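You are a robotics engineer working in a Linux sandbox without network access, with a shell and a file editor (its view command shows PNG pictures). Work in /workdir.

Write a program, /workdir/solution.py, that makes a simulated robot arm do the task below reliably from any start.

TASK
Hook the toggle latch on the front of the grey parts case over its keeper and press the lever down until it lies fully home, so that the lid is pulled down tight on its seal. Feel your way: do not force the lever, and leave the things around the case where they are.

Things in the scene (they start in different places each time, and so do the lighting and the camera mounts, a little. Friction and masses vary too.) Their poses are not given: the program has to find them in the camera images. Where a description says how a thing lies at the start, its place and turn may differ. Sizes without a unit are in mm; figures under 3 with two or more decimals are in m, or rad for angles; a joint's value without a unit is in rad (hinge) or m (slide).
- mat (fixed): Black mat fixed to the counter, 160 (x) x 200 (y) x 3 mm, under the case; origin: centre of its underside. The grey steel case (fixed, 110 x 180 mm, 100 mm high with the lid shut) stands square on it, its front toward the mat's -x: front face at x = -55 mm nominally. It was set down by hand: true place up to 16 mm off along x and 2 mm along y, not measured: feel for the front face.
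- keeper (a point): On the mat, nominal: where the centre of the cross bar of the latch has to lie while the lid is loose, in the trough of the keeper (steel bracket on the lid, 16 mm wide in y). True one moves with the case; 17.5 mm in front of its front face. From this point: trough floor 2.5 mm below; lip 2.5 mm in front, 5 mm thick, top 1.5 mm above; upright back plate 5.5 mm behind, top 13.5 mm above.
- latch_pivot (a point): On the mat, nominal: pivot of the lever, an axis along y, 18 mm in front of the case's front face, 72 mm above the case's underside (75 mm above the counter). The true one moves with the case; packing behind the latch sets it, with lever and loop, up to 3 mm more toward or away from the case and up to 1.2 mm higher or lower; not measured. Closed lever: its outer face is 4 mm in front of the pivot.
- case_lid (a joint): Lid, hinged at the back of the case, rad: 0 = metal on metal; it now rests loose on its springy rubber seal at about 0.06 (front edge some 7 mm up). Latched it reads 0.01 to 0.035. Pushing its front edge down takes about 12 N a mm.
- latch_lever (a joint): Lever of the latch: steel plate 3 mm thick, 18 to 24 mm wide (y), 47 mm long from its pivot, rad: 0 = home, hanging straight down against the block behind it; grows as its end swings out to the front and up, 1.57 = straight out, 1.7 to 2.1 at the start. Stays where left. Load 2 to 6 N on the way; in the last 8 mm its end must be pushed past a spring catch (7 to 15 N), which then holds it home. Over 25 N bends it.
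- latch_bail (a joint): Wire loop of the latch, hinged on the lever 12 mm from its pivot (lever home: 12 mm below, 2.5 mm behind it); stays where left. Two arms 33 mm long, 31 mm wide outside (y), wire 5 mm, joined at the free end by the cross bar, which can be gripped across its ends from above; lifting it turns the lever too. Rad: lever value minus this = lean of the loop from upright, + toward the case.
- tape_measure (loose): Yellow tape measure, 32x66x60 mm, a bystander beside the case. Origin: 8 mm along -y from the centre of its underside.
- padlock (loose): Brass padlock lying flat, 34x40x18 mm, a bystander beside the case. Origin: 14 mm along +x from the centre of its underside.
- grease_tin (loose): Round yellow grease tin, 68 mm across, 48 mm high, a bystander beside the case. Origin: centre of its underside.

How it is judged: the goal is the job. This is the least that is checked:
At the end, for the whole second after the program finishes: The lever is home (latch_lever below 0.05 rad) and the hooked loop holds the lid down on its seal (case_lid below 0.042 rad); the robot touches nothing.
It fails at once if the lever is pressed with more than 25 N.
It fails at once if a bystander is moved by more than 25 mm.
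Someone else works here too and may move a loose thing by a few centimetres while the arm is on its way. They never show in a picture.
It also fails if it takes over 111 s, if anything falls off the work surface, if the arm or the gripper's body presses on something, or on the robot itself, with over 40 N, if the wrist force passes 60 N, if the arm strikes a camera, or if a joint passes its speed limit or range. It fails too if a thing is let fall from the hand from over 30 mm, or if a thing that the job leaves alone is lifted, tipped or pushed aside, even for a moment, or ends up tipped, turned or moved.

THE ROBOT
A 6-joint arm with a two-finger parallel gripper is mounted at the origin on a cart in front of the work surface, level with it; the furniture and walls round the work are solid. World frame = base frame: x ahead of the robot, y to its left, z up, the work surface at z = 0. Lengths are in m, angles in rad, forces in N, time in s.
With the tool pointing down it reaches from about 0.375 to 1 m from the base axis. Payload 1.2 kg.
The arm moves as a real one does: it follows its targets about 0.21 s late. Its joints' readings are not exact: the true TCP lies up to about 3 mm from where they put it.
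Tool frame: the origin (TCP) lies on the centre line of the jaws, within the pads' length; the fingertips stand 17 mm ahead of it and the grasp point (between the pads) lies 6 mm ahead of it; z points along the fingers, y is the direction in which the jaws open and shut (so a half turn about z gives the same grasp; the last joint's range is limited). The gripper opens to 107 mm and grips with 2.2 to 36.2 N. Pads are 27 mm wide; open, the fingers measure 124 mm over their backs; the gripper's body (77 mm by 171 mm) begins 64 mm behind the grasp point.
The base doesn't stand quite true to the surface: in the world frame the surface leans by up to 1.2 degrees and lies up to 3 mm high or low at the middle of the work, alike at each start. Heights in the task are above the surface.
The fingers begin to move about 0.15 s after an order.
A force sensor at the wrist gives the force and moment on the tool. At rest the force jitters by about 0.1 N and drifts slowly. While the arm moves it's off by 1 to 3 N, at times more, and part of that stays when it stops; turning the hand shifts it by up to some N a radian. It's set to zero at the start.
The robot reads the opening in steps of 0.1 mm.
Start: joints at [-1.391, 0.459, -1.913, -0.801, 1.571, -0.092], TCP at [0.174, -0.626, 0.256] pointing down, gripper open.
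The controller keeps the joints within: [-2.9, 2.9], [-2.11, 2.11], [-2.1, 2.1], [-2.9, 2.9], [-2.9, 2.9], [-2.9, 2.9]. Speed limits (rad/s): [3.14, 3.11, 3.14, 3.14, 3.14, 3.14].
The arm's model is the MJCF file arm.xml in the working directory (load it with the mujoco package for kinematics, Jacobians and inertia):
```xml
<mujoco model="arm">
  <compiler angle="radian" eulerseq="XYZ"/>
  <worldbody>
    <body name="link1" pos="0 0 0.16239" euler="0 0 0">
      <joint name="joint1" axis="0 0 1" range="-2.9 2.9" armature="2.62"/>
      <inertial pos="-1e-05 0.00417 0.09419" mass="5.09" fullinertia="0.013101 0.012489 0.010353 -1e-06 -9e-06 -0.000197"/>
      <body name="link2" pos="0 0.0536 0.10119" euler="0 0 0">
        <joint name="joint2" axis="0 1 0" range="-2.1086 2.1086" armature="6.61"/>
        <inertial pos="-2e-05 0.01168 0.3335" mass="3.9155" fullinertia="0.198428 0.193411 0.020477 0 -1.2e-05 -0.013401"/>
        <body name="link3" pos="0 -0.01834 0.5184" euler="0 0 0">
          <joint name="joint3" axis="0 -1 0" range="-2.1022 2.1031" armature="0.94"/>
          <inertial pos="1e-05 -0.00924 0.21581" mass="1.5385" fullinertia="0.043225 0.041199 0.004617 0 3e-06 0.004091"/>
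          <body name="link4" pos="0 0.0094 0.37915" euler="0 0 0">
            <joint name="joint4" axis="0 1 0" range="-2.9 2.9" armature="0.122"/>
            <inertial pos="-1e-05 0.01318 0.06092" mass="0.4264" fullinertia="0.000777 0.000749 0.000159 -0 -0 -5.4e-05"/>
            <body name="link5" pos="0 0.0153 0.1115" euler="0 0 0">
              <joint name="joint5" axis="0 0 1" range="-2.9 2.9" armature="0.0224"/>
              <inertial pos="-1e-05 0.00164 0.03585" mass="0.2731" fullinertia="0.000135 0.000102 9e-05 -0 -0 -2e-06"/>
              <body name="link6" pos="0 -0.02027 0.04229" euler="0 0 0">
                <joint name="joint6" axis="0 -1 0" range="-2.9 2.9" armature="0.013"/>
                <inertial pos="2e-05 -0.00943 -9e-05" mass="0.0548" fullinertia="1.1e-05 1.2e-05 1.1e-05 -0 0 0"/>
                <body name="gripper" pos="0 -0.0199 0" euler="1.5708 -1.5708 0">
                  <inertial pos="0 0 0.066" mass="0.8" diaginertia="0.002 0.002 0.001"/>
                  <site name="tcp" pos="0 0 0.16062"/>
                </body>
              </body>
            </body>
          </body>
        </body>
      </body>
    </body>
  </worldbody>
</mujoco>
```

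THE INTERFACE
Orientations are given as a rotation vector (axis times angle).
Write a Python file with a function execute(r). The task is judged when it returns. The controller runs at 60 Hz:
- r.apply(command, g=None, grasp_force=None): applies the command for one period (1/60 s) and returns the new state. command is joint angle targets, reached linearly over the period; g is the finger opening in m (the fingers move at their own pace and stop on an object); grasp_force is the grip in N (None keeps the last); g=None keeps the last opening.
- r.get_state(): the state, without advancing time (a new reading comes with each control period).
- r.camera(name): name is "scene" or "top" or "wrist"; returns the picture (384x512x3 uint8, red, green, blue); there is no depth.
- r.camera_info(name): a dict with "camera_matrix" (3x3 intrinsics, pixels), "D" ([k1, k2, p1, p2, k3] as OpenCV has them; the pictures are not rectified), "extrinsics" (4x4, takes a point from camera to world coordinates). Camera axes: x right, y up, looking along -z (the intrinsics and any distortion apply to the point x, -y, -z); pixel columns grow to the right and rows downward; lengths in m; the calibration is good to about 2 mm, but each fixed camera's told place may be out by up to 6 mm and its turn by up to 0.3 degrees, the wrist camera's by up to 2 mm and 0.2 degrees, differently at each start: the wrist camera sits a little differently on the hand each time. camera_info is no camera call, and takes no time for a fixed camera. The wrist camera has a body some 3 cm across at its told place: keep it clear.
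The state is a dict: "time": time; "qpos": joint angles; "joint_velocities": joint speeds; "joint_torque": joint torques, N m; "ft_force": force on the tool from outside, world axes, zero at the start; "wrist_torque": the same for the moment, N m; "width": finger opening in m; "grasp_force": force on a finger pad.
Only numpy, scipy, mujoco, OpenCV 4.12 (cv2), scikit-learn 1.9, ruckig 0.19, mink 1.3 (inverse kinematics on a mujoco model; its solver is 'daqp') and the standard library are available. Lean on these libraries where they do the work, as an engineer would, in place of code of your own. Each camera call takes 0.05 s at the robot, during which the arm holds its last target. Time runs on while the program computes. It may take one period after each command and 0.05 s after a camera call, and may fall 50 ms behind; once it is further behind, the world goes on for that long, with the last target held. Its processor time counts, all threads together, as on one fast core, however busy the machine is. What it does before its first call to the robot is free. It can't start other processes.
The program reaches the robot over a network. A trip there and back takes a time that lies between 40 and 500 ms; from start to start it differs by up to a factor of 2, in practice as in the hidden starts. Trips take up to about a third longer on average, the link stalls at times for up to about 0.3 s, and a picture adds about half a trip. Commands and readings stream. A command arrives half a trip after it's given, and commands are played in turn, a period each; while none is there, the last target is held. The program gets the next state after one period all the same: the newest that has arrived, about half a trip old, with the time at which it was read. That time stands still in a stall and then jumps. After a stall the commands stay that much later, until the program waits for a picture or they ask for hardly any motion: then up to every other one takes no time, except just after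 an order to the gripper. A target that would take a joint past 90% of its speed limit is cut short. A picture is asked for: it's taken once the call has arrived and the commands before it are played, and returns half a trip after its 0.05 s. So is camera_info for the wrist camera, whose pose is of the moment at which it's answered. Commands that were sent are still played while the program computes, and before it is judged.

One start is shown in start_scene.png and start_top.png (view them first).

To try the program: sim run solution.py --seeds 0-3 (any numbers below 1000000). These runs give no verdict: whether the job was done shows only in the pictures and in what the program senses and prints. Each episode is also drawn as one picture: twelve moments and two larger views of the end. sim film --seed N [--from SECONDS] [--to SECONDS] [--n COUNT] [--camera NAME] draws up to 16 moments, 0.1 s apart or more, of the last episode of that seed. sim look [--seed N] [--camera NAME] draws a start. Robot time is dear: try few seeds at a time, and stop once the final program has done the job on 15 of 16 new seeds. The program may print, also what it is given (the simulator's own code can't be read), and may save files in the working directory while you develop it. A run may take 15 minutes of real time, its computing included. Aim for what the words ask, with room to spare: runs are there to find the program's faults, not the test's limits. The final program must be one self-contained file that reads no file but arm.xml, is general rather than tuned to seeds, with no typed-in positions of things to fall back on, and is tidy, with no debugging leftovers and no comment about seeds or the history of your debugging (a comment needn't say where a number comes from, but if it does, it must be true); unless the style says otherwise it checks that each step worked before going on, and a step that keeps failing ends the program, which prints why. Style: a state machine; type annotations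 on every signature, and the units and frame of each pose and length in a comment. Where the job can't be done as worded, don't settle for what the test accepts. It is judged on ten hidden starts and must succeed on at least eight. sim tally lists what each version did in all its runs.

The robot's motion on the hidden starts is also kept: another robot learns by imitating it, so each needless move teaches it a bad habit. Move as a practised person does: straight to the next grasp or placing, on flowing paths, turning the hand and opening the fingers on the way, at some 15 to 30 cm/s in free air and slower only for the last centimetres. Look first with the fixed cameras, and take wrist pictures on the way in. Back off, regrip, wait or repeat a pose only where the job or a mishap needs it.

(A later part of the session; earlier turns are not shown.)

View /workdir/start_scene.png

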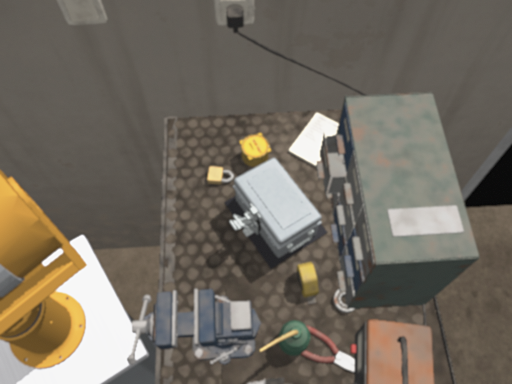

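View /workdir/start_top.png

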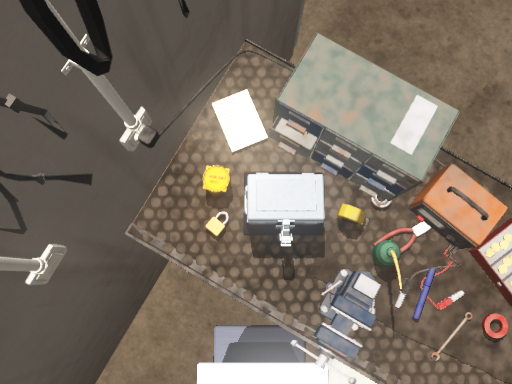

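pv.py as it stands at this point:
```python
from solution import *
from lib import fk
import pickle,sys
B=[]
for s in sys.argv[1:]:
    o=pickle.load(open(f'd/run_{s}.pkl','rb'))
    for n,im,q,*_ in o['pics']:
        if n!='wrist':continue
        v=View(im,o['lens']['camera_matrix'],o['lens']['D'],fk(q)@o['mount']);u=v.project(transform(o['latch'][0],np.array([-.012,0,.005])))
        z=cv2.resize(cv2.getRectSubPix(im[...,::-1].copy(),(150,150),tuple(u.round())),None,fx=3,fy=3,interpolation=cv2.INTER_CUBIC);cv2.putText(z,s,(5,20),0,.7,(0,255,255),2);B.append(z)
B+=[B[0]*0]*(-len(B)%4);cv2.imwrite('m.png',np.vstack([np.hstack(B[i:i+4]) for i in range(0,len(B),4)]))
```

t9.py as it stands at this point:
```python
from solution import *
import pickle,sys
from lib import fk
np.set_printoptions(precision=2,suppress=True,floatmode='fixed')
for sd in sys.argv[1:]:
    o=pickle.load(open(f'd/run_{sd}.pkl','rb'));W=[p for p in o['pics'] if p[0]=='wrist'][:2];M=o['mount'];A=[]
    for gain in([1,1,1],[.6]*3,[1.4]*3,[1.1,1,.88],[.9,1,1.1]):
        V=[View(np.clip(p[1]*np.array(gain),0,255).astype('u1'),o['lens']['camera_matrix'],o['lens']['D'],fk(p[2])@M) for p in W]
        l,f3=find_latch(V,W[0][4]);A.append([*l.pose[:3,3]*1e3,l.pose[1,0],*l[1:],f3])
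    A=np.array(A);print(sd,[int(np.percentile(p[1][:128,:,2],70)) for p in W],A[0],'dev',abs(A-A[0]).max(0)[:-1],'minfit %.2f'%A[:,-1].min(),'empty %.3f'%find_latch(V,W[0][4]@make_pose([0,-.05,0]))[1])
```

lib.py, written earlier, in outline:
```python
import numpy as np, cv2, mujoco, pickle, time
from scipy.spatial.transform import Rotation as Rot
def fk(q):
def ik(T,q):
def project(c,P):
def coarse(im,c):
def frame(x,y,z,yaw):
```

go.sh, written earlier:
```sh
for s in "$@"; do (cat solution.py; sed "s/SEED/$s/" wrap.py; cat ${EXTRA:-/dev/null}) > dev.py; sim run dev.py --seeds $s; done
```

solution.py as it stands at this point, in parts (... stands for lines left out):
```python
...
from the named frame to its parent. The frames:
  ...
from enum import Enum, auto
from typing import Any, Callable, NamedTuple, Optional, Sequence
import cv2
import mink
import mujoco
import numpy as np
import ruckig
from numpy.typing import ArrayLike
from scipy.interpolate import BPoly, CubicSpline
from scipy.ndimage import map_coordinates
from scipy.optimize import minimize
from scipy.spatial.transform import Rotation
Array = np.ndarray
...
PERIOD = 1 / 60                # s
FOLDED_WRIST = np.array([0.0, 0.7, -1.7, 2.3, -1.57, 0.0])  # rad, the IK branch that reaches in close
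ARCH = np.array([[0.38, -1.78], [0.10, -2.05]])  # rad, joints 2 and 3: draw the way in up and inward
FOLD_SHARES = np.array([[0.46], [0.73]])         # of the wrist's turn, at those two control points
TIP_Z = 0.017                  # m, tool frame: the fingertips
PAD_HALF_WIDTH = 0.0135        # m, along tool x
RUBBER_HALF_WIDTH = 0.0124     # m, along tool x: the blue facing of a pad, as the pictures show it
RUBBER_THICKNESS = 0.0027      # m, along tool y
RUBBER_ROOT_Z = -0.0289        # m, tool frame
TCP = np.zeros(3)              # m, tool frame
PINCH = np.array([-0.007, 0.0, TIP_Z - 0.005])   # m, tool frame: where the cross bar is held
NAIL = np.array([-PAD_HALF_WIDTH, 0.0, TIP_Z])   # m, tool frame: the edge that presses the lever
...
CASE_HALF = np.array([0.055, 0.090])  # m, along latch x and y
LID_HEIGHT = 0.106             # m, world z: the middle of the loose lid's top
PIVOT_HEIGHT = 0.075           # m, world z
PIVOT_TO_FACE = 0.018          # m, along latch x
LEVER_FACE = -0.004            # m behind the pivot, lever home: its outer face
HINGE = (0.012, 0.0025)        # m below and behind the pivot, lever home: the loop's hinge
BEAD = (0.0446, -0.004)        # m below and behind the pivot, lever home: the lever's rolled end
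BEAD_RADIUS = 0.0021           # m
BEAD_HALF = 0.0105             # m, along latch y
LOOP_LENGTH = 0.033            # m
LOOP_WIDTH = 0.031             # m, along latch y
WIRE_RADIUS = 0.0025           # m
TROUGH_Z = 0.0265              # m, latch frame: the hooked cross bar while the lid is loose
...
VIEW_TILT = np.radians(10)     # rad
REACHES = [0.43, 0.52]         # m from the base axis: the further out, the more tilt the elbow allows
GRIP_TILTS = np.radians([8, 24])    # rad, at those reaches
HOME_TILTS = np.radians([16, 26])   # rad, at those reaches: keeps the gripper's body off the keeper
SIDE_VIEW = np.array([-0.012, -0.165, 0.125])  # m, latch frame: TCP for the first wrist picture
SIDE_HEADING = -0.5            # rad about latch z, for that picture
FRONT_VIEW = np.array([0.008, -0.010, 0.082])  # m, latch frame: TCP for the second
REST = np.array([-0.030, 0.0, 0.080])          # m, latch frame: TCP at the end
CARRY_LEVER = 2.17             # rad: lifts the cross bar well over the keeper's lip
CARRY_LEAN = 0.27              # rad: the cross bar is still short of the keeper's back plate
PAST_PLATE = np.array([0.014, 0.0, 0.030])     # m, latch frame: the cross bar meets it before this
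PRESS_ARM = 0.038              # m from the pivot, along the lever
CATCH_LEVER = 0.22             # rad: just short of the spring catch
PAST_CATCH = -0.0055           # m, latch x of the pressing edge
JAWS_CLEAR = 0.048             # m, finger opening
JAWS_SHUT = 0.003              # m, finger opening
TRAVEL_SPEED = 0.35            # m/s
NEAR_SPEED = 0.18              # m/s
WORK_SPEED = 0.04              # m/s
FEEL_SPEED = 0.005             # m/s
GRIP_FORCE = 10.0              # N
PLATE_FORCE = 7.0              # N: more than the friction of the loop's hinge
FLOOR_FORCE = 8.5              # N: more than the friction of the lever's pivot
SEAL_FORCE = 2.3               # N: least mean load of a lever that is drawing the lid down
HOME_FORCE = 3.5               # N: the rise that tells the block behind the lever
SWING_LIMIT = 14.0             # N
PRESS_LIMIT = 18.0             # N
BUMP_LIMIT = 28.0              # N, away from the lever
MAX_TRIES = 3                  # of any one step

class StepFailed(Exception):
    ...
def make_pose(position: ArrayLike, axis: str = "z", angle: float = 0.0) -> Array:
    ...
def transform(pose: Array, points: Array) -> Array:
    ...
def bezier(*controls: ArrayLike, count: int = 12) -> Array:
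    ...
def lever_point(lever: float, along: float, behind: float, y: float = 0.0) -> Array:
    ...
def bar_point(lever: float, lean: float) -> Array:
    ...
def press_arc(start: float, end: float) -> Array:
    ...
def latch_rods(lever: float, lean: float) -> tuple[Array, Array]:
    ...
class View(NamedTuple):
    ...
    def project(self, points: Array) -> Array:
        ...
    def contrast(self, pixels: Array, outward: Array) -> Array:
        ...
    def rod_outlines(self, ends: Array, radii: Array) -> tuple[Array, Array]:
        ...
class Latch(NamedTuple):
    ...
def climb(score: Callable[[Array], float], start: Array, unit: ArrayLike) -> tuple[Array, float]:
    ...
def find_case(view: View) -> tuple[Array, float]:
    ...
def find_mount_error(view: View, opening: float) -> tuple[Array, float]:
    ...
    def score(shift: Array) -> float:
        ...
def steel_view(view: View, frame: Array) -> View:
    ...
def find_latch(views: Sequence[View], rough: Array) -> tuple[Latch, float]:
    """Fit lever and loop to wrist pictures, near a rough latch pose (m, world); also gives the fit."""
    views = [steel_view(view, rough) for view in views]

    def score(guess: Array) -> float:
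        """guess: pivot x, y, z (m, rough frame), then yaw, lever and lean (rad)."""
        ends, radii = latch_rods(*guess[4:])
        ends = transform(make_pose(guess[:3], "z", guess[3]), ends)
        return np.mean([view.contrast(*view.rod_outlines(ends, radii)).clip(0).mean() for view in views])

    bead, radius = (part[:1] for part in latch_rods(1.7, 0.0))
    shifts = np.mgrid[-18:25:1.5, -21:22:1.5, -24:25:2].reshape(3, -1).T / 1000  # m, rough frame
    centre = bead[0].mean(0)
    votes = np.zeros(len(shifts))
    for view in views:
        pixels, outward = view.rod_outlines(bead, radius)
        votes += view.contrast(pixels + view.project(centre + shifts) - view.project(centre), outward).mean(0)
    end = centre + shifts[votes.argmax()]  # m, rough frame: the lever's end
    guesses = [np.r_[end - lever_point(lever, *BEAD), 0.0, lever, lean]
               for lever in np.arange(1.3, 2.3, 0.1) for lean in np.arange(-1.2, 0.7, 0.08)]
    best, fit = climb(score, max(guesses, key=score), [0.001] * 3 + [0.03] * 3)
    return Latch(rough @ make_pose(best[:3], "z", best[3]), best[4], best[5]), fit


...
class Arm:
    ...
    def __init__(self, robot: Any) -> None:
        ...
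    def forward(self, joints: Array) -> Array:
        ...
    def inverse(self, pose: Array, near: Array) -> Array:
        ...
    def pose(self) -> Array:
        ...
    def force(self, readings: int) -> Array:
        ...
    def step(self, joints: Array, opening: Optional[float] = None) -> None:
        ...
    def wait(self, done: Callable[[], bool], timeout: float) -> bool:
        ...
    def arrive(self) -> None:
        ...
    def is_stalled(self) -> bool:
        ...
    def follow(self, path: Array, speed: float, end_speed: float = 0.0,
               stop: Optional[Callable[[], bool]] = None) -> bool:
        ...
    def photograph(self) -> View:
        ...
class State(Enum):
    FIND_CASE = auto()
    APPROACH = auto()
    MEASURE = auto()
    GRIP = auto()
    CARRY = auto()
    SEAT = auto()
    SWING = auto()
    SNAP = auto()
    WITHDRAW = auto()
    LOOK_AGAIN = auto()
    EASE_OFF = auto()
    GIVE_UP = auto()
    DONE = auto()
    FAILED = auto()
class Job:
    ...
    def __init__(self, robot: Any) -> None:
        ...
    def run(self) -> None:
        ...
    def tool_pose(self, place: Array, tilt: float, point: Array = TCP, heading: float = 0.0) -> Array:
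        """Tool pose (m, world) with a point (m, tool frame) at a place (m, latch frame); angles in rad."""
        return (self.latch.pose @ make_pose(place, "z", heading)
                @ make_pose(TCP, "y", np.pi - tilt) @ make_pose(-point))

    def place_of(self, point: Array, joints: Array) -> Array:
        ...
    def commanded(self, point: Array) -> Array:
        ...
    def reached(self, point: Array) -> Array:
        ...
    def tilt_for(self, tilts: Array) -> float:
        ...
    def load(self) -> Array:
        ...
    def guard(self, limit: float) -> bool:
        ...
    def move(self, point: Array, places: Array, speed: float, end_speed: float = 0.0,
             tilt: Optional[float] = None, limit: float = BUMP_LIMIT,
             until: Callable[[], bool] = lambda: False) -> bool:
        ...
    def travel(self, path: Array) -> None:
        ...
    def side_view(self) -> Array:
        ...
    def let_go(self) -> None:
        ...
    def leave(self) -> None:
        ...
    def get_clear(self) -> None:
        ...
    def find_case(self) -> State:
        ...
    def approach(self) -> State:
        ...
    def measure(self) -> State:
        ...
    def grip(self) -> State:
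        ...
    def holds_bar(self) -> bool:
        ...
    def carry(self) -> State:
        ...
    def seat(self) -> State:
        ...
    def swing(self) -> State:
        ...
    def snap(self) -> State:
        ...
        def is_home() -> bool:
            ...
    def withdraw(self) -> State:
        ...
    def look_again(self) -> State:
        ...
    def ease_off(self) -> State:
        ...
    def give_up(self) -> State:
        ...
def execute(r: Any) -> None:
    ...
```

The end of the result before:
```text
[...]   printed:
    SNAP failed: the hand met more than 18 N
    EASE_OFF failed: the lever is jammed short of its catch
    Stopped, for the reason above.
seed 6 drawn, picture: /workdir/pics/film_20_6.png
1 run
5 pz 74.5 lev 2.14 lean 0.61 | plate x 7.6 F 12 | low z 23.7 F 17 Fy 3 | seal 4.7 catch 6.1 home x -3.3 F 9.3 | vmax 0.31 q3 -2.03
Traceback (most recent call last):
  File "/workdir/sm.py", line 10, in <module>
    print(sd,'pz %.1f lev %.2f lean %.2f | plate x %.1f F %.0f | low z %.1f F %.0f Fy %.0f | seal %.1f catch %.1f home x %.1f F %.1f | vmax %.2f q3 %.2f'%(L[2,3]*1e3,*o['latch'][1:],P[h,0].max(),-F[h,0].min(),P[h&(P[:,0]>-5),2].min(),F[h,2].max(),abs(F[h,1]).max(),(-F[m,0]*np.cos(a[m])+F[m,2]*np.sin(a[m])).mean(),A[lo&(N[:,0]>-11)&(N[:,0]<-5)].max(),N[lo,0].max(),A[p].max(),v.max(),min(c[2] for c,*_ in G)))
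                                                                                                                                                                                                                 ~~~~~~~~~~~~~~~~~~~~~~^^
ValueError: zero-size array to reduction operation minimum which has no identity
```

```bash
cd /workdir; sed -i 's/@ make_pose(TCP, "y"/@ make_pose(np.zeros(3), "y"/; s/# N: least mean load of a lever that is drawing the lid down/# N: drawing the lid down loads the lever more than this/' solution.py; sed -n 1,85p solution.py; grep -n "print\|seed" solution.py; sim run solution.py --seeds 1000-1007
```

```text
"""Hook the toggle latch of the parts case over its keeper and press its lever home.

Units are m, rad, s and N unless a comment says px. A pose is a 4x4 matrix that takes points
from the named frame to its parent. The frames:
  world: the robot's base.
  latch: origin at the middle of the lever's pivot, x toward the case, y along the pivot, z up.
  tool:  origin at the TCP, z along the fingers, y along the jaws, x toward the wrist camera.
"""
from enum import Enum, auto
from typing import Any, Callable, NamedTuple, Optional, Sequence

import cv2
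import mink
import mujoco
import numpy as np
import ruckig
from numpy.typing import ArrayLike
from scipy.interpolate import BPoly, CubicSpline
from scipy.ndimage import map_coordinates
from scipy.optimize import minimize
from scipy.spatial.transform import Rotation

Array = np.ndarray

# Robot.
PERIOD = 1 / 60                # s
FOLDED_WRIST = np.array([0.0, 0.7, -1.7, 2.3, -1.57, 0.0])  # rad, the IK branch that reaches in close
ARCH = np.array([[0.38, -1.78], [0.10, -2.05]])  # rad, joints 2 and 3: draw the way in up and inward
FOLD_SHARES = np.array([[0.46], [0.73]])         # of the wrist's turn, at those two control points
TIP_Z = 0.017                  # m, tool frame: the fingertips
PAD_HALF_WIDTH = 0.0135        # m, along tool x
RUBBER_HALF_WIDTH = 0.0124     # m, along tool x: the blue facing of a pad, as the pictures show it
RUBBER_THICKNESS = 0.0027      # m, along tool y
RUBBER_ROOT_Z = -0.0289        # m, tool frame
TCP = np.zeros(3)              # m, tool frame
PINCH = np.array([-0.007, 0.0, TIP_Z - 0.005])   # m, tool frame: where the cross bar is held
NAIL = np.array([-PAD_HALF_WIDTH, 0.0, TIP_Z])   # m, tool frame: the edge that presses the lever

# Case and latch.
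CASE_HALF = np.array([0.055, 0.090])  # m, along latch x and y
LID_HEIGHT = 0.106             # m, world z: the middle of the loose lid's top
PIVOT_HEIGHT = 0.075           # m, world z
PIVOT_TO_FACE = 0.018          # m, along latch x
LEVER_FACE = -0.004            # m behind the pivot, lever home: its outer face
HINGE = (0.012, 0.0025)        # m below and behind the pivot, lever home: the loop's hinge
BEAD = (0.0446, -0.004)        # m below and behind the pivot, lever home: the lever's rolled end
BEAD_RADIUS = 0.0021           # m
BEAD_HALF = 0.0105             # m, along latch y
LOOP_LENGTH = 0.033            # m
LOOP_WIDTH = 0.031             # m, along latch y
WIRE_RADIUS = 0.0025           # m
TROUGH_Z = 0.0265              # m, latch frame: the hooked cross bar while the lid is loose

# Way of working. A tilt points the fingers toward the case, which draws the wrist back from it.
VIEW_TILT = np.radians(10)     # rad
REACHES = [0.43, 0.52]         # m from the base axis: the further out, the more tilt the elbow allows
GRIP_TILTS = np.radians([8, 24])    # rad, at those reaches
HOME_TILTS = np.radians([16, 26])   # rad, at those reaches: keeps the gripper's body off the keeper
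SIDE_VIEW = np.array([-0.012, -0.165, 0.125])  # m, latch frame: TCP for the first wrist picture
SIDE_HEADING = -0.5            # rad about latch z, for that picture
FRONT_VIEW = np.array([0.008, -0.010, 0.082])  # m, latch frame: TCP for the second
REST = np.array([-0.030, 0.0, 0.080])          # m, latch frame: TCP at the end
CARRY_LEVER = 2.17             # rad: lifts the cross bar well over the keeper's lip
CARRY_LEAN = 0.27              # rad: the cross bar is still short of the keeper's back plate
PAST_PLATE = np.array([0.014, 0.0, 0.030])     # m, latch frame: the cross bar meets it before this
PRESS_ARM = 0.038              # m from the pivot, along the lever
CATCH_LEVER = 0.22             # rad: just short of the spring catch
PAST_CATCH = -0.0055           # m, latch x of the pressing edge
JAWS_CLEAR = 0.048             # m, finger opening
JAWS_SHUT = 0.003              # m, finger opening
TRAVEL_SPEED = 0.35            # m/s
NEAR_SPEED = 0.18              # m/s
WORK_SPEED = 0.04              # m/s
FEEL_SPEED = 0.005             # m/s
GRIP_FORCE = 10.0              # N
PLATE_FORCE = 7.0              # N: more than the friction of the loop's hinge
FLOOR_FORCE = 8.5              # N: more than the friction of the lever's pivot
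SEAL_FORCE = 2.3               # N: drawing the lid down loads the lever more than this
HOME_FORCE = 3.5               # N: the rise that tells the block behind the lever
SWING_LIMIT = 14.0             # N
PRESS_LIMIT = 18.0             # N
BUMP_LIMIT = 28.0              # N, away from the lever
MAX_TRIES = 3                  # of any one step


425:                print(f"{state.name} failed: {reason}")
431:        print("The case is latched." if state is State.DONE else "Stopped, for the reason above.")
seed 1000: ran (22.04 s, 0.35 s of it while the program computed)
  peaks (forces smoothed over 0.04 s; joint_speed as a share of its limit): {'wrist_N': 16.63, 'joint_speed': 0.48}
  printed:
    The case is latched.
seed 1001: ran (23.37 s, 0.39 s of it while the program computed)
  peaks (forces smoothed over 0.04 s; joint_speed as a share of its limit): {'wrist_N': 14.92, 'joint_speed': 0.46}
  printed:
    The case is latched.
seed 1002: ran (21.67 s, 0.33 s of it while the program computed)
  peaks (forces smoothed over 0.04 s; joint_speed as a share of its limit): {'wrist_N': 16.55, 'joint_speed': 0.52}
  printed:
    The case is latched.
seed 1003: ran (20.31 s, 0.37 s of it while the program computed)
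  peaks (forces smoothed over 0.04 s; joint_speed as a share of its limit): {'wrist_N': 13.7, 'joint_speed': 0.52}
  printed:
    The case is latched.
seed 1004: ran (28.42 s, 0.53 s of it while the program computed)
  peaks (forces smoothed over 0.04 s; joint_speed as a share of its limit): {'wrist_N': 16.42, 'joint_speed': 0.51}
  printed:
    MEASURE failed: lever and loop do not show clearly in the wrist pictures
    The case is latched.
seed 1005: ran (21.75 s, 0.35 s of it while the program computed)
  peaks (forces smoothed over 0.04 s; joint_speed as a share of its limit): {'wrist_N': 14.81, 'joint_speed': 0.46}
  printed:
    The case is latched.
seed 1006: ran (23.01 s, 0.32 s of it while the program computed)
  peaks (forces smoothed over 0.04 s; joint_speed as a share of its limit): {'wrist_N': 16.51, 'joint_speed': 0.51}
  printed:
    The case is latched.
seed 1007: ran (23.37 s, 0.38 s of it while the program computed)
  peaks (forces smoothed over 0.04 s; joint_speed as a share of its limit): {'wrist_N': 16.69, 'joint_speed': 0.47}
  printed:
    The case is latched.
seed 1000 drawn, picture: /workdir/pics/film_28_1000.png
seed 1001 drawn, picture: /workdir/pics/film_28_1001.png
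seed 1002 drawn, picture: /workdir/pics/film_28_1002.png
seed 1003 drawn, picture: /workdir/pics/film_28_1003.png
seed 1004 drawn, picture: /workdir/pics/film_28_1004.png
seed 1005 drawn, picture: /workdir/pics/film_28_1005.png
seed 1006 drawn, picture: /workdir/pics/film_28_1006.png
seed 1007 drawn, picture: /workdir/pics/film_28_1007.png
8 run
```

```bash
cd /workdir; cat > f4.py <<'E'
_f=find_latch
def find_latch(*a):
    r=_f(*a);print('fit',(np.linalg.inv(a[1])@r[0].pose)[:3,3]*1e3,r[0][1:],r[1]);return r
Job.grip=Job.look_again=lambda s:State.FAILED
E
cat > ends.py <<'E'
import cv2,numpy as np,sys
B=[]
for f in sys.argv[1:]:
    z=cv2.resize(cv2.convertScaleAbs(cv2.imread(f)[835:985,205:355],alpha=1.7),None,fx=3,fy=3,interpolation=cv2.INTER_CUBIC);cv2.putText(z,f[-8:-4],(5,20),0,.7,(0,255,255),2);B.append(z)
cv2.imwrite('m2.png',np.vstack([np.hstack(B[i:i+4]) for i in range(0,len(B),4)]))
E
python ends.py pics/film_28_*; EXTRA=f4.py sh go.sh 1004; python pv.py 1004; python t9.py 1004
```

View /workdir/m.png

View /workdir/m2.png

```text
seed 1004: ran (8.18 s, 0.32 s of it while the program computed)
  peaks (forces smoothed over 0.04 s; joint_speed as a share of its limit): {'wrist_N': 0.68, 'joint_speed': 0.51}
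  printed:
    fit [ -8.759   7.289 -10.07 ] (2.212636084988182, -0.31083207866568596) 0.10303716983204589
    MEASURE failed: lever and loop do not show clearly in the wrist pictures
    Stopped, for the reason above.
seed 1004 drawn, picture: /workdir/pics/film_29_1004.png
1 run
1004 [140, 89] [460.20  -1.20  76.57  -0.16   1.81  -0.64   0.11] dev [1.54 0.67 2.07 0.02 0.09 0.06] minfit 0.08 empty 0.035
```

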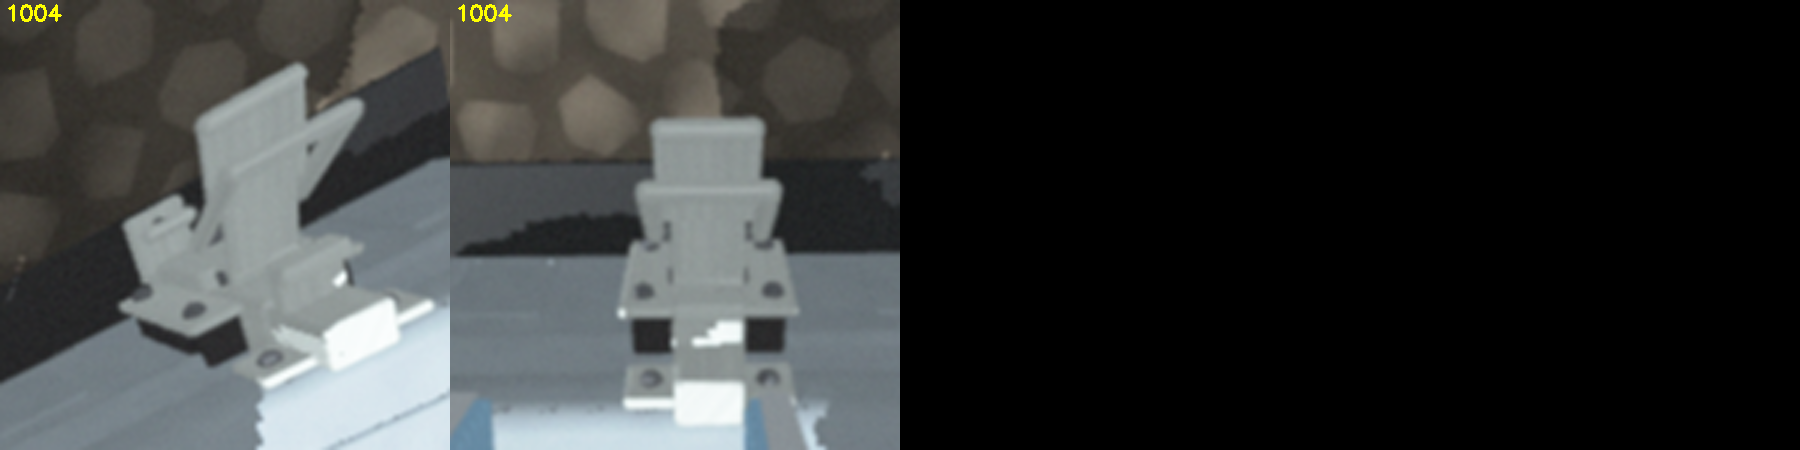

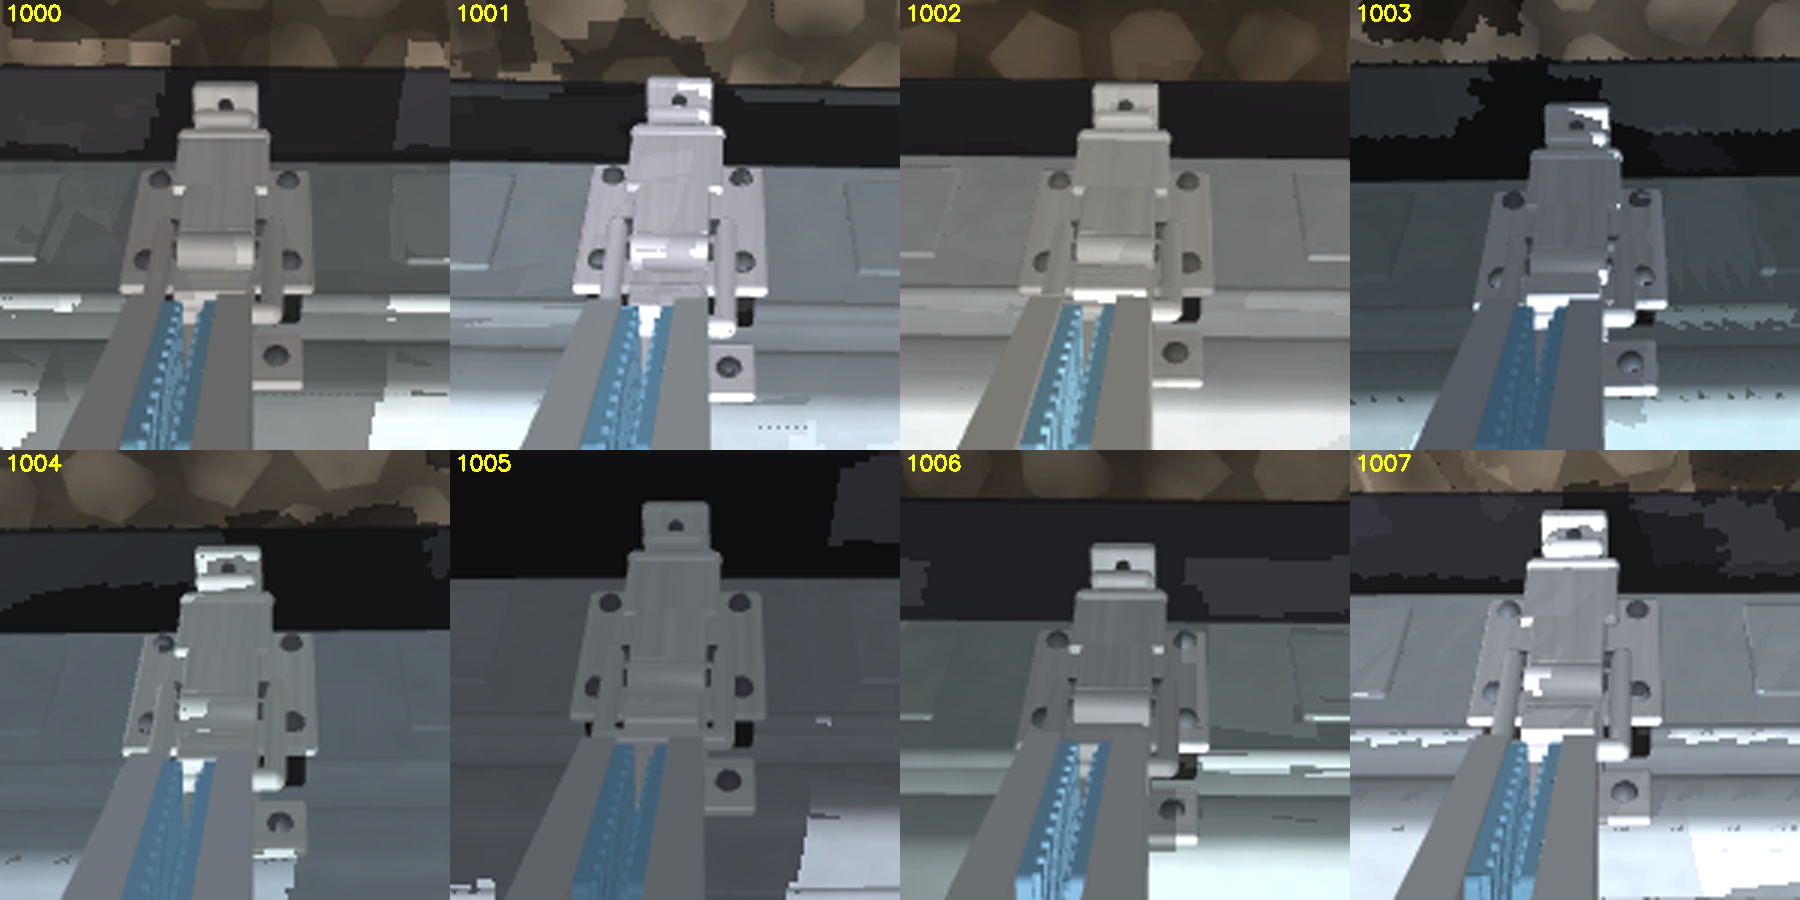

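```bash
cd /workdir; python - <<'E'
s=open('solution.py').read()
a=s.index("    guesses = [np.r_[end");b=s.index("    return Latch(rough")
s=s[:a]+'''    levers = np.arange(1.0, 2.5, 0.05)  # rad
    levers = sorted(levers, key=lambda lever: abs(end[2] - lever_point(lever, *BEAD)[2]))[:5]  # by pivot height
    guesses = [max((np.r_[end - lever_point(lever, *BEAD), 0.0, lever, lean] for lean in np.arange(-1.2, 0.7, 0.05)),
                   key=score) for lever in levers]
    fits = [climb(score, guess, [0.001] * 3 + [0.03] * 3) for guess in sorted(guesses, key=score)[-3:]]
    best, fit = max(fits, key=lambda found: found[1])
'''+s[b:]
open('solution.py','w').write(s)
E
cat > t10.py <<'E'
from solution import *
import solution,pickle,glob,sys,time
from lib import fk
np.set_printoptions(precision=2,suppress=True,floatmode='fixed')
mode=sys.argv[1]
def sv(view,frame):
    red,_,blue=cv2.split(view.image.astype(np.float32));v=np.minimum(blue,2*blue-red).clip(0)
    if mode=='log':
        st=np.log(v+25)/1.3
    else:
        P=np.mgrid[-50:-9:2,-25:26:2,10:11].reshape(3,-1).T/1000;u=view.project(transform(frame,P));n=map_coordinates(v,u.T[::-1],order=1,mode='nearest')
        lo,hi=np.percentile(n,[15,75])
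        st=np.clip((v-lo)/(hi-lo+1),0,1) if mode=='loc' else np.clip(np.log((v+10)/(lo+10))/np.log((hi+11)/(lo+10)),0,1)
    return view._replace(image=cv2.GaussianBlur(st,(0,0),.7),pose=np.linalg.inv(frame)@view.pose)
if mode!='cur':solution.steel_view=sv
rng=np.random.default_rng(0)
for f in sorted(glob.glob('d/run_*.pkl')+glob.glob('d/v_*.pkl')):
    o=pickle.load(open(f,'rb'))
    if 'w' in o:V=[View(w[0],w[1]['camera_matrix'],w[1]['D'],w[1]['extrinsics']) for w in o['w']];R=o['F']@make_pose([-.018,0,.075])
    else:W=[p for p in o['pics'] if p[0]=='wrist'][:2];V=[View(p[1],o['lens']['camera_matrix'],o['lens']['D'],fk(p[2])@o['mount']) for p in W];R=W[0][4]
    A=[];t=time.process_time()
    for i in range(10):
        g=rng.uniform(.7,1.25)*(1+rng.uniform(-.05,.05,3))
        l,ft=find_latch([v._replace(image=np.clip(v.image*g,0,255).astype('u1')) for v in V],R@make_pose(rng.uniform(-1,1,3)*[.005,.005,.002],'z',rng.uniform(-.03,.03)));A.append([*l.pose[:3,3]*1e3,*l[1:],ft])
    A=np.array(A);m=np.median(A,0);print(mode,f[2:-4].ljust(8),m,'dev',abs(A-m).max(0)[:-1],'min %.2f'%A[:,-1].min(),'t %.2f'%((time.process_time()-t)/10),'empty %.2f'%find_latch(V,R@make_pose([0,-.05,0]))[1])
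E
for m in cur log loc loclog; do OMP_NUM_THREADS=1 OPENBLAS_NUM_THREADS=1 python t10.py $m > d/$m.txt & done; wait; cat d/cur.txt d/log.txt d/loc.txt d/loclog.txt
```

```text
cur run_0    [461.19 -59.38  74.45   1.78  -0.72   0.20] dev [0.28 0.08 0.38 0.01 0.01] min 0.18 t 0.25 empty 0.05
cur run_1004 [459.35  -0.68  75.07   1.86  -0.60   0.11] dev [1.15 0.50 1.23 0.06 0.04] min 0.11 t 0.23 empty 0.03
cur run_11   [431.46 -55.79  72.59   1.76  -0.65   0.21] dev [0.50 0.15 0.84 0.02 0.02] min 0.17 t 0.24 empty 0.04
cur run_20   [434.68 -12.24  75.28   1.69  -0.72   0.20] dev [0.31 0.22 0.75 0.03 0.02] min 0.18 t 0.23 empty 0.05
cur run_23   [513.27  39.11  75.65   1.82  -0.63   0.24] dev [0.28 0.32 0.50 0.02 0.01] min 0.21 t 0.22 empty 0.04
cur run_3    [497.45  23.92  75.86   1.92  -0.60   0.23] dev [0.99 0.49 0.91 0.04 0.03] min 0.18 t 0.24 empty 0.03
cur run_31   [520.25 -68.71  75.90   1.72  -0.74   0.19] dev [0.28 0.09 0.40 0.01 0.01] min 0.19 t 0.23 empty 0.03
cur run_41   [524.57  29.39  77.73   1.82  -0.69   0.19] dev [0.24 0.21 0.28 0.01 0.01] min 0.17 t 0.26 empty 0.06
cur run_42   [426.04 -56.52  73.86   2.01  -0.49   0.19] dev [0.61 0.20 0.70 0.02 0.02] min 0.19 t 0.25 empty 0.05
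cur run_48   [441.01 -45.13  74.61   1.81  -0.63   0.23] dev [0.25 0.18 0.19 0.01 0.01] min 0.23 t 0.26 empty 0.04
cur run_5    [446.67 -23.56  74.89   2.05  -0.53   0.22] dev [0.50 0.31 0.49 0.02 0.02] min 0.20 t 0.25 empty 0.03
cur run_6    [457.75  72.33  74.76   2.05  -0.52   0.23] dev [0.26 0.27 0.29 0.01 0.01] min 0.21 t 0.25 empty 0.05
cur v_0      [460.73 -59.17  77.17   1.79  -0.73   0.19] dev [0.11 0.18 0.43 0.02 0.01] min 0.18 t 0.24 empty 0.05
cur v_10     [466.10 -33.41  74.36   1.97  -0.50   0.22] dev [0.22 0.07 0.16 0.01 0.01] min 0.21 t 0.24 empty 0.07
cur v_14     [453.21 -30.83  75.62   1.87  -0.54   0.23] dev [0.31 0.39 0.73 0.02 0.02] min 0.23 t 0.25 empty 0.06
cur v_20     [434.35 -12.05  76.37   1.70  -0.71   0.27] dev [0.07 0.07 0.17 0.01 0.00] min 0.20 t 0.25 empty 0.05
cur v_25     [429.14 -55.80  76.21   1.98  -0.44   0.26] dev [10.32  0.62  7.19  0.36  0.28] min 0.17 t 0.27 empty 0.06
log run_0    [461.11 -59.55  75.39   1.77  -0.73   0.19] dev [0.36 0.27 0.59 0.03 0.02] min 0.19 t 0.23 empty 0.07
log run_1004 [459.24  -0.79  76.04   1.84  -0.61   0.14] dev [0.32 0.25 0.45 0.02 0.02] min 0.14 t 0.23 empty 0.05
log run_11   [431.25 -55.91  73.23   1.76  -0.65   0.22] dev [0.29 0.16 0.40 0.02 0.02] min 0.20 t 0.24 empty 0.07
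log run_20   [434.79 -12.35  76.09   1.66  -0.73   0.19] dev [0.18 0.14 0.40 0.01 0.01] min 0.17 t 0.23 empty 0.05
log run_23   [513.21  38.98  76.14   1.80  -0.64   0.21] dev [0.30 0.22 0.50 0.03 0.02] min 0.18 t 0.22 empty 0.05
log run_3    [497.37  23.78  76.49   1.92  -0.61   0.20] dev [1.15 0.57 0.94 0.05 0.04] min 0.18 t 0.23 empty 0.05
log run_31   [520.14 -68.73  76.34   1.70  -0.75   0.20] dev [0.19 0.06 0.23 0.01 0.02] min 0.19 t 0.23 empty 0.07
log run_41   [524.51  29.19  78.13   1.81  -0.70   0.18] dev [0.93 0.13 0.33 0.05 0.03] min 0.17 t 0.25 empty 0.07
log run_42   [426.37 -56.77  74.76   1.99  -0.50   0.17] dev [0.42 0.14 0.42 0.01 0.01] min 0.16 t 0.24 empty 0.06
log run_48   [440.93 -45.15  74.83   1.81  -0.63   0.22] dev [0.34 0.18 0.53 0.02 0.02] min 0.20 t 0.26 empty 0.05
log run_5    [446.75 -23.86  75.72   2.03  -0.54   0.23] dev [0.41 0.35 0.50 0.02 0.02] min 0.22 t 0.25 empty 0.05
log run_6    [457.57  72.07  75.38   2.05  -0.52   0.21] dev [0.16 0.14 0.24 0.00 0.01] min 0.21 t 0.24 empty 0.06
log v_0      [460.67 -59.37  77.57   1.78  -0.73   0.17] dev [0.29 0.32 0.56 0.02 0.02] min 0.16 t 0.23 empty 0.05
log v_10     [466.21 -33.46  74.85   1.95  -0.51   0.21] dev [0.48 0.16 0.31 0.02 0.01] min 0.19 t 0.24 empty 0.07
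log v_14     [453.30 -30.88  75.79   1.86  -0.55   0.18] dev [3.00 0.64 3.50 0.15 0.08] min 0.14 t 0.23 empty 0.05
log v_20     [434.34 -12.03  76.75   1.69  -0.72   0.22] dev [0.25 0.12 0.65 0.03 0.01] min 0.18 t 0.24 empty 0.03
log v_25     [429.46 -55.93  76.69   1.96  -0.46   0.24] dev [0.24 0.11 0.29 0.01 0.01] min 0.23 t 0.24 empty 0.07
loc run_0    [461.21 -59.47  75.04   1.77  -0.73   0.22] dev [0.20 0.24 0.39 0.01 0.01] min 0.22 t 0.24 empty 0.07
loc run_1004 [459.32  -0.75  75.72   1.85  -0.61   0.20] dev [0.28 0.24 0.37 0.02 0.01] min 0.20 t 0.25 empty 0.08
loc run_11   [431.35 -55.82  73.22   1.75  -0.66   0.22] dev [0.37 0.84 1.77 0.03 0.02] min 0.17 t 0.25 empty 0.09
loc run_20   [434.77 -12.25  75.58   1.68  -0.73   0.22] dev [0.41 0.21 0.67 0.03 0.02] min 0.22 t 0.22 empty 0.08
loc run_23   [513.27  39.10  75.74   1.81  -0.63   0.24] dev [0.21 0.18 0.43 0.02 0.01] min 0.24 t 0.24 empty 0.10
loc run_3    [497.48  23.73  76.44   1.91  -0.61   0.23] dev [0.28 0.22 0.78 0.01 0.01] min 0.22 t 0.25 empty 0.08
loc run_31   [520.07 -68.68  76.13   1.71  -0.75   0.22] dev [0.11 0.15 0.25 0.01 0.01] min 0.22 t 0.24 empty 0.08
loc run_41   [524.55  29.30  77.95   1.81  -0.69   0.23] dev [0.31 0.10 0.25 0.01 0.01] min 0.23 t 0.26 empty 0.08
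loc run_42   [426.07 -56.50  73.82   2.01  -0.48   0.21] dev [0.45 0.13 0.78 0.02 0.02] min 0.20 t 0.25 empty 0.06
loc run_48   [440.92 -45.10  74.56   1.82  -0.62   0.22] dev [0.29 0.08 0.31 0.01 0.01] min 0.22 t 0.26 empty 0.08
loc run_5    [446.63 -23.78  75.56   2.04  -0.54   0.22] dev [0.40 0.25 0.37 0.02 0.02] min 0.22 t 0.26 empty 0.11
loc run_6    [457.63  72.17  75.12   2.05  -0.51   0.23] dev [0.35 0.26 0.13 0.01 0.01] min 0.23 t 0.23 empty 0.06
loc v_0      [460.66 -59.12  77.04   1.79  -0.73   0.22] dev [0.12 0.11 0.21 0.01 0.01] min 0.22 t 0.24 empty 0.09
loc v_10     [466.04 -33.41  74.52   1.96  -0.50   0.23] dev [0.26 0.07 0.14 0.02 0.01] min 0.23 t 0.26 empty 0.08
loc v_14     [453.26 -30.78  75.68   1.86  -0.54   0.24] dev [1.01 0.28 0.83 0.05 0.03] min 0.23 t 0.24 empty 0.09
loc v_20     [434.31 -12.05  76.44   1.70  -0.71   0.26] dev [0.07 0.06 0.20 0.01 0.00] min 0.25 t 0.28 empty 0.06
loc v_25     [429.42 -55.85  76.48   1.97  -0.45   0.25] dev [10.59  0.69  7.55  0.37  0.29] min 0.18 t 0.26 empty 0.11
loclog run_0    [461.23 -59.63  75.50   1.76  -0.74   0.20] dev [0.18 0.09 0.27 0.01 0.01] min 0.19 t 0.23 empty 0.06
loclog run_1004 [459.25  -0.77  76.00   1.84  -0.61   0.18] dev [0.18 0.29 0.39 0.01 0.01] min 0.18 t 0.24 empty 0.08
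loclog run_11   [431.21 -55.96  73.65   1.74  -0.67   0.19] dev [0.37 1.00 2.33 0.04 0.02] min 0.15 t 0.24 empty 0.09
loclog run_20   [434.70 -12.30  75.82   1.67  -0.73   0.21] dev [0.62 0.30 0.99 0.05 0.03] min 0.20 t 0.24 empty 0.08
loclog run_23   [513.21  39.06  76.10   1.81  -0.63   0.22] dev [0.30 0.17 0.38 0.01 0.01] min 0.21 t 0.22 empty 0.11
loclog run_3    [497.51  23.47  76.91   1.90  -0.62   0.21] dev [0.85 0.70 1.12 0.05 0.03] min 0.19 t 0.25 empty 0.08
loclog run_31   [520.05 -68.74  76.53   1.70  -0.75   0.21] dev [0.10 0.07 0.45 0.02 0.01] min 0.20 t 0.25 empty 0.07
loclog run_41   [524.41  29.18  78.19   1.81  -0.69   0.22] dev [0.48 0.41 0.51 0.02 0.02] min 0.20 t 0.26 empty 0.08
loclog run_42   [426.23 -56.77  74.74   1.99  -0.49   0.19] dev [0.42 0.19 0.85 0.02 0.02] min 0.19 t 0.25 empty 0.07
loclog run_48   [440.92 -45.18  74.88   1.81  -0.63   0.21] dev [0.31 0.19 0.25 0.01 0.01] min 0.20 t 0.23 empty 0.08
loclog run_5    [446.61 -23.88  75.83   2.03  -0.54   0.20] dev [0.54 0.31 0.35 0.02 0.02] min 0.20 t 0.24 empty 0.11
loclog run_6    [457.52  72.09  75.41   2.05  -0.51   0.22] dev [0.22 0.18 0.14 0.01 0.01] min 0.21 t 0.25 empty 0.05
loclog v_0      [460.70 -59.24  77.29   1.79  -0.73   0.21] dev [0.23 0.16 0.44 0.02 0.01] min 0.20 t 0.24 empty 0.09
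loclog v_10     [466.11 -33.57  74.94   1.95  -0.50   0.21] dev [0.37 0.05 0.29 0.02 0.01] min 0.21 t 0.25 empty 0.08
loclog v_14     [453.35 -30.83  75.89   1.86  -0.55   0.22] dev [2.87 0.48 3.17 0.14 0.10] min 0.19 t 0.24 empty 0.09
loclog v_20     [434.29 -12.04  76.63   1.70  -0.71   0.24] dev [0.18 0.07 0.50 0.02 0.01] min 0.23 t 0.26 empty 0.06
loclog v_25     [429.54 -55.91  76.90   1.96  -0.46   0.22] dev [0.11 0.11 0.22 0.01 0.00] min 0.22 t 0.26 empty 0.11
```

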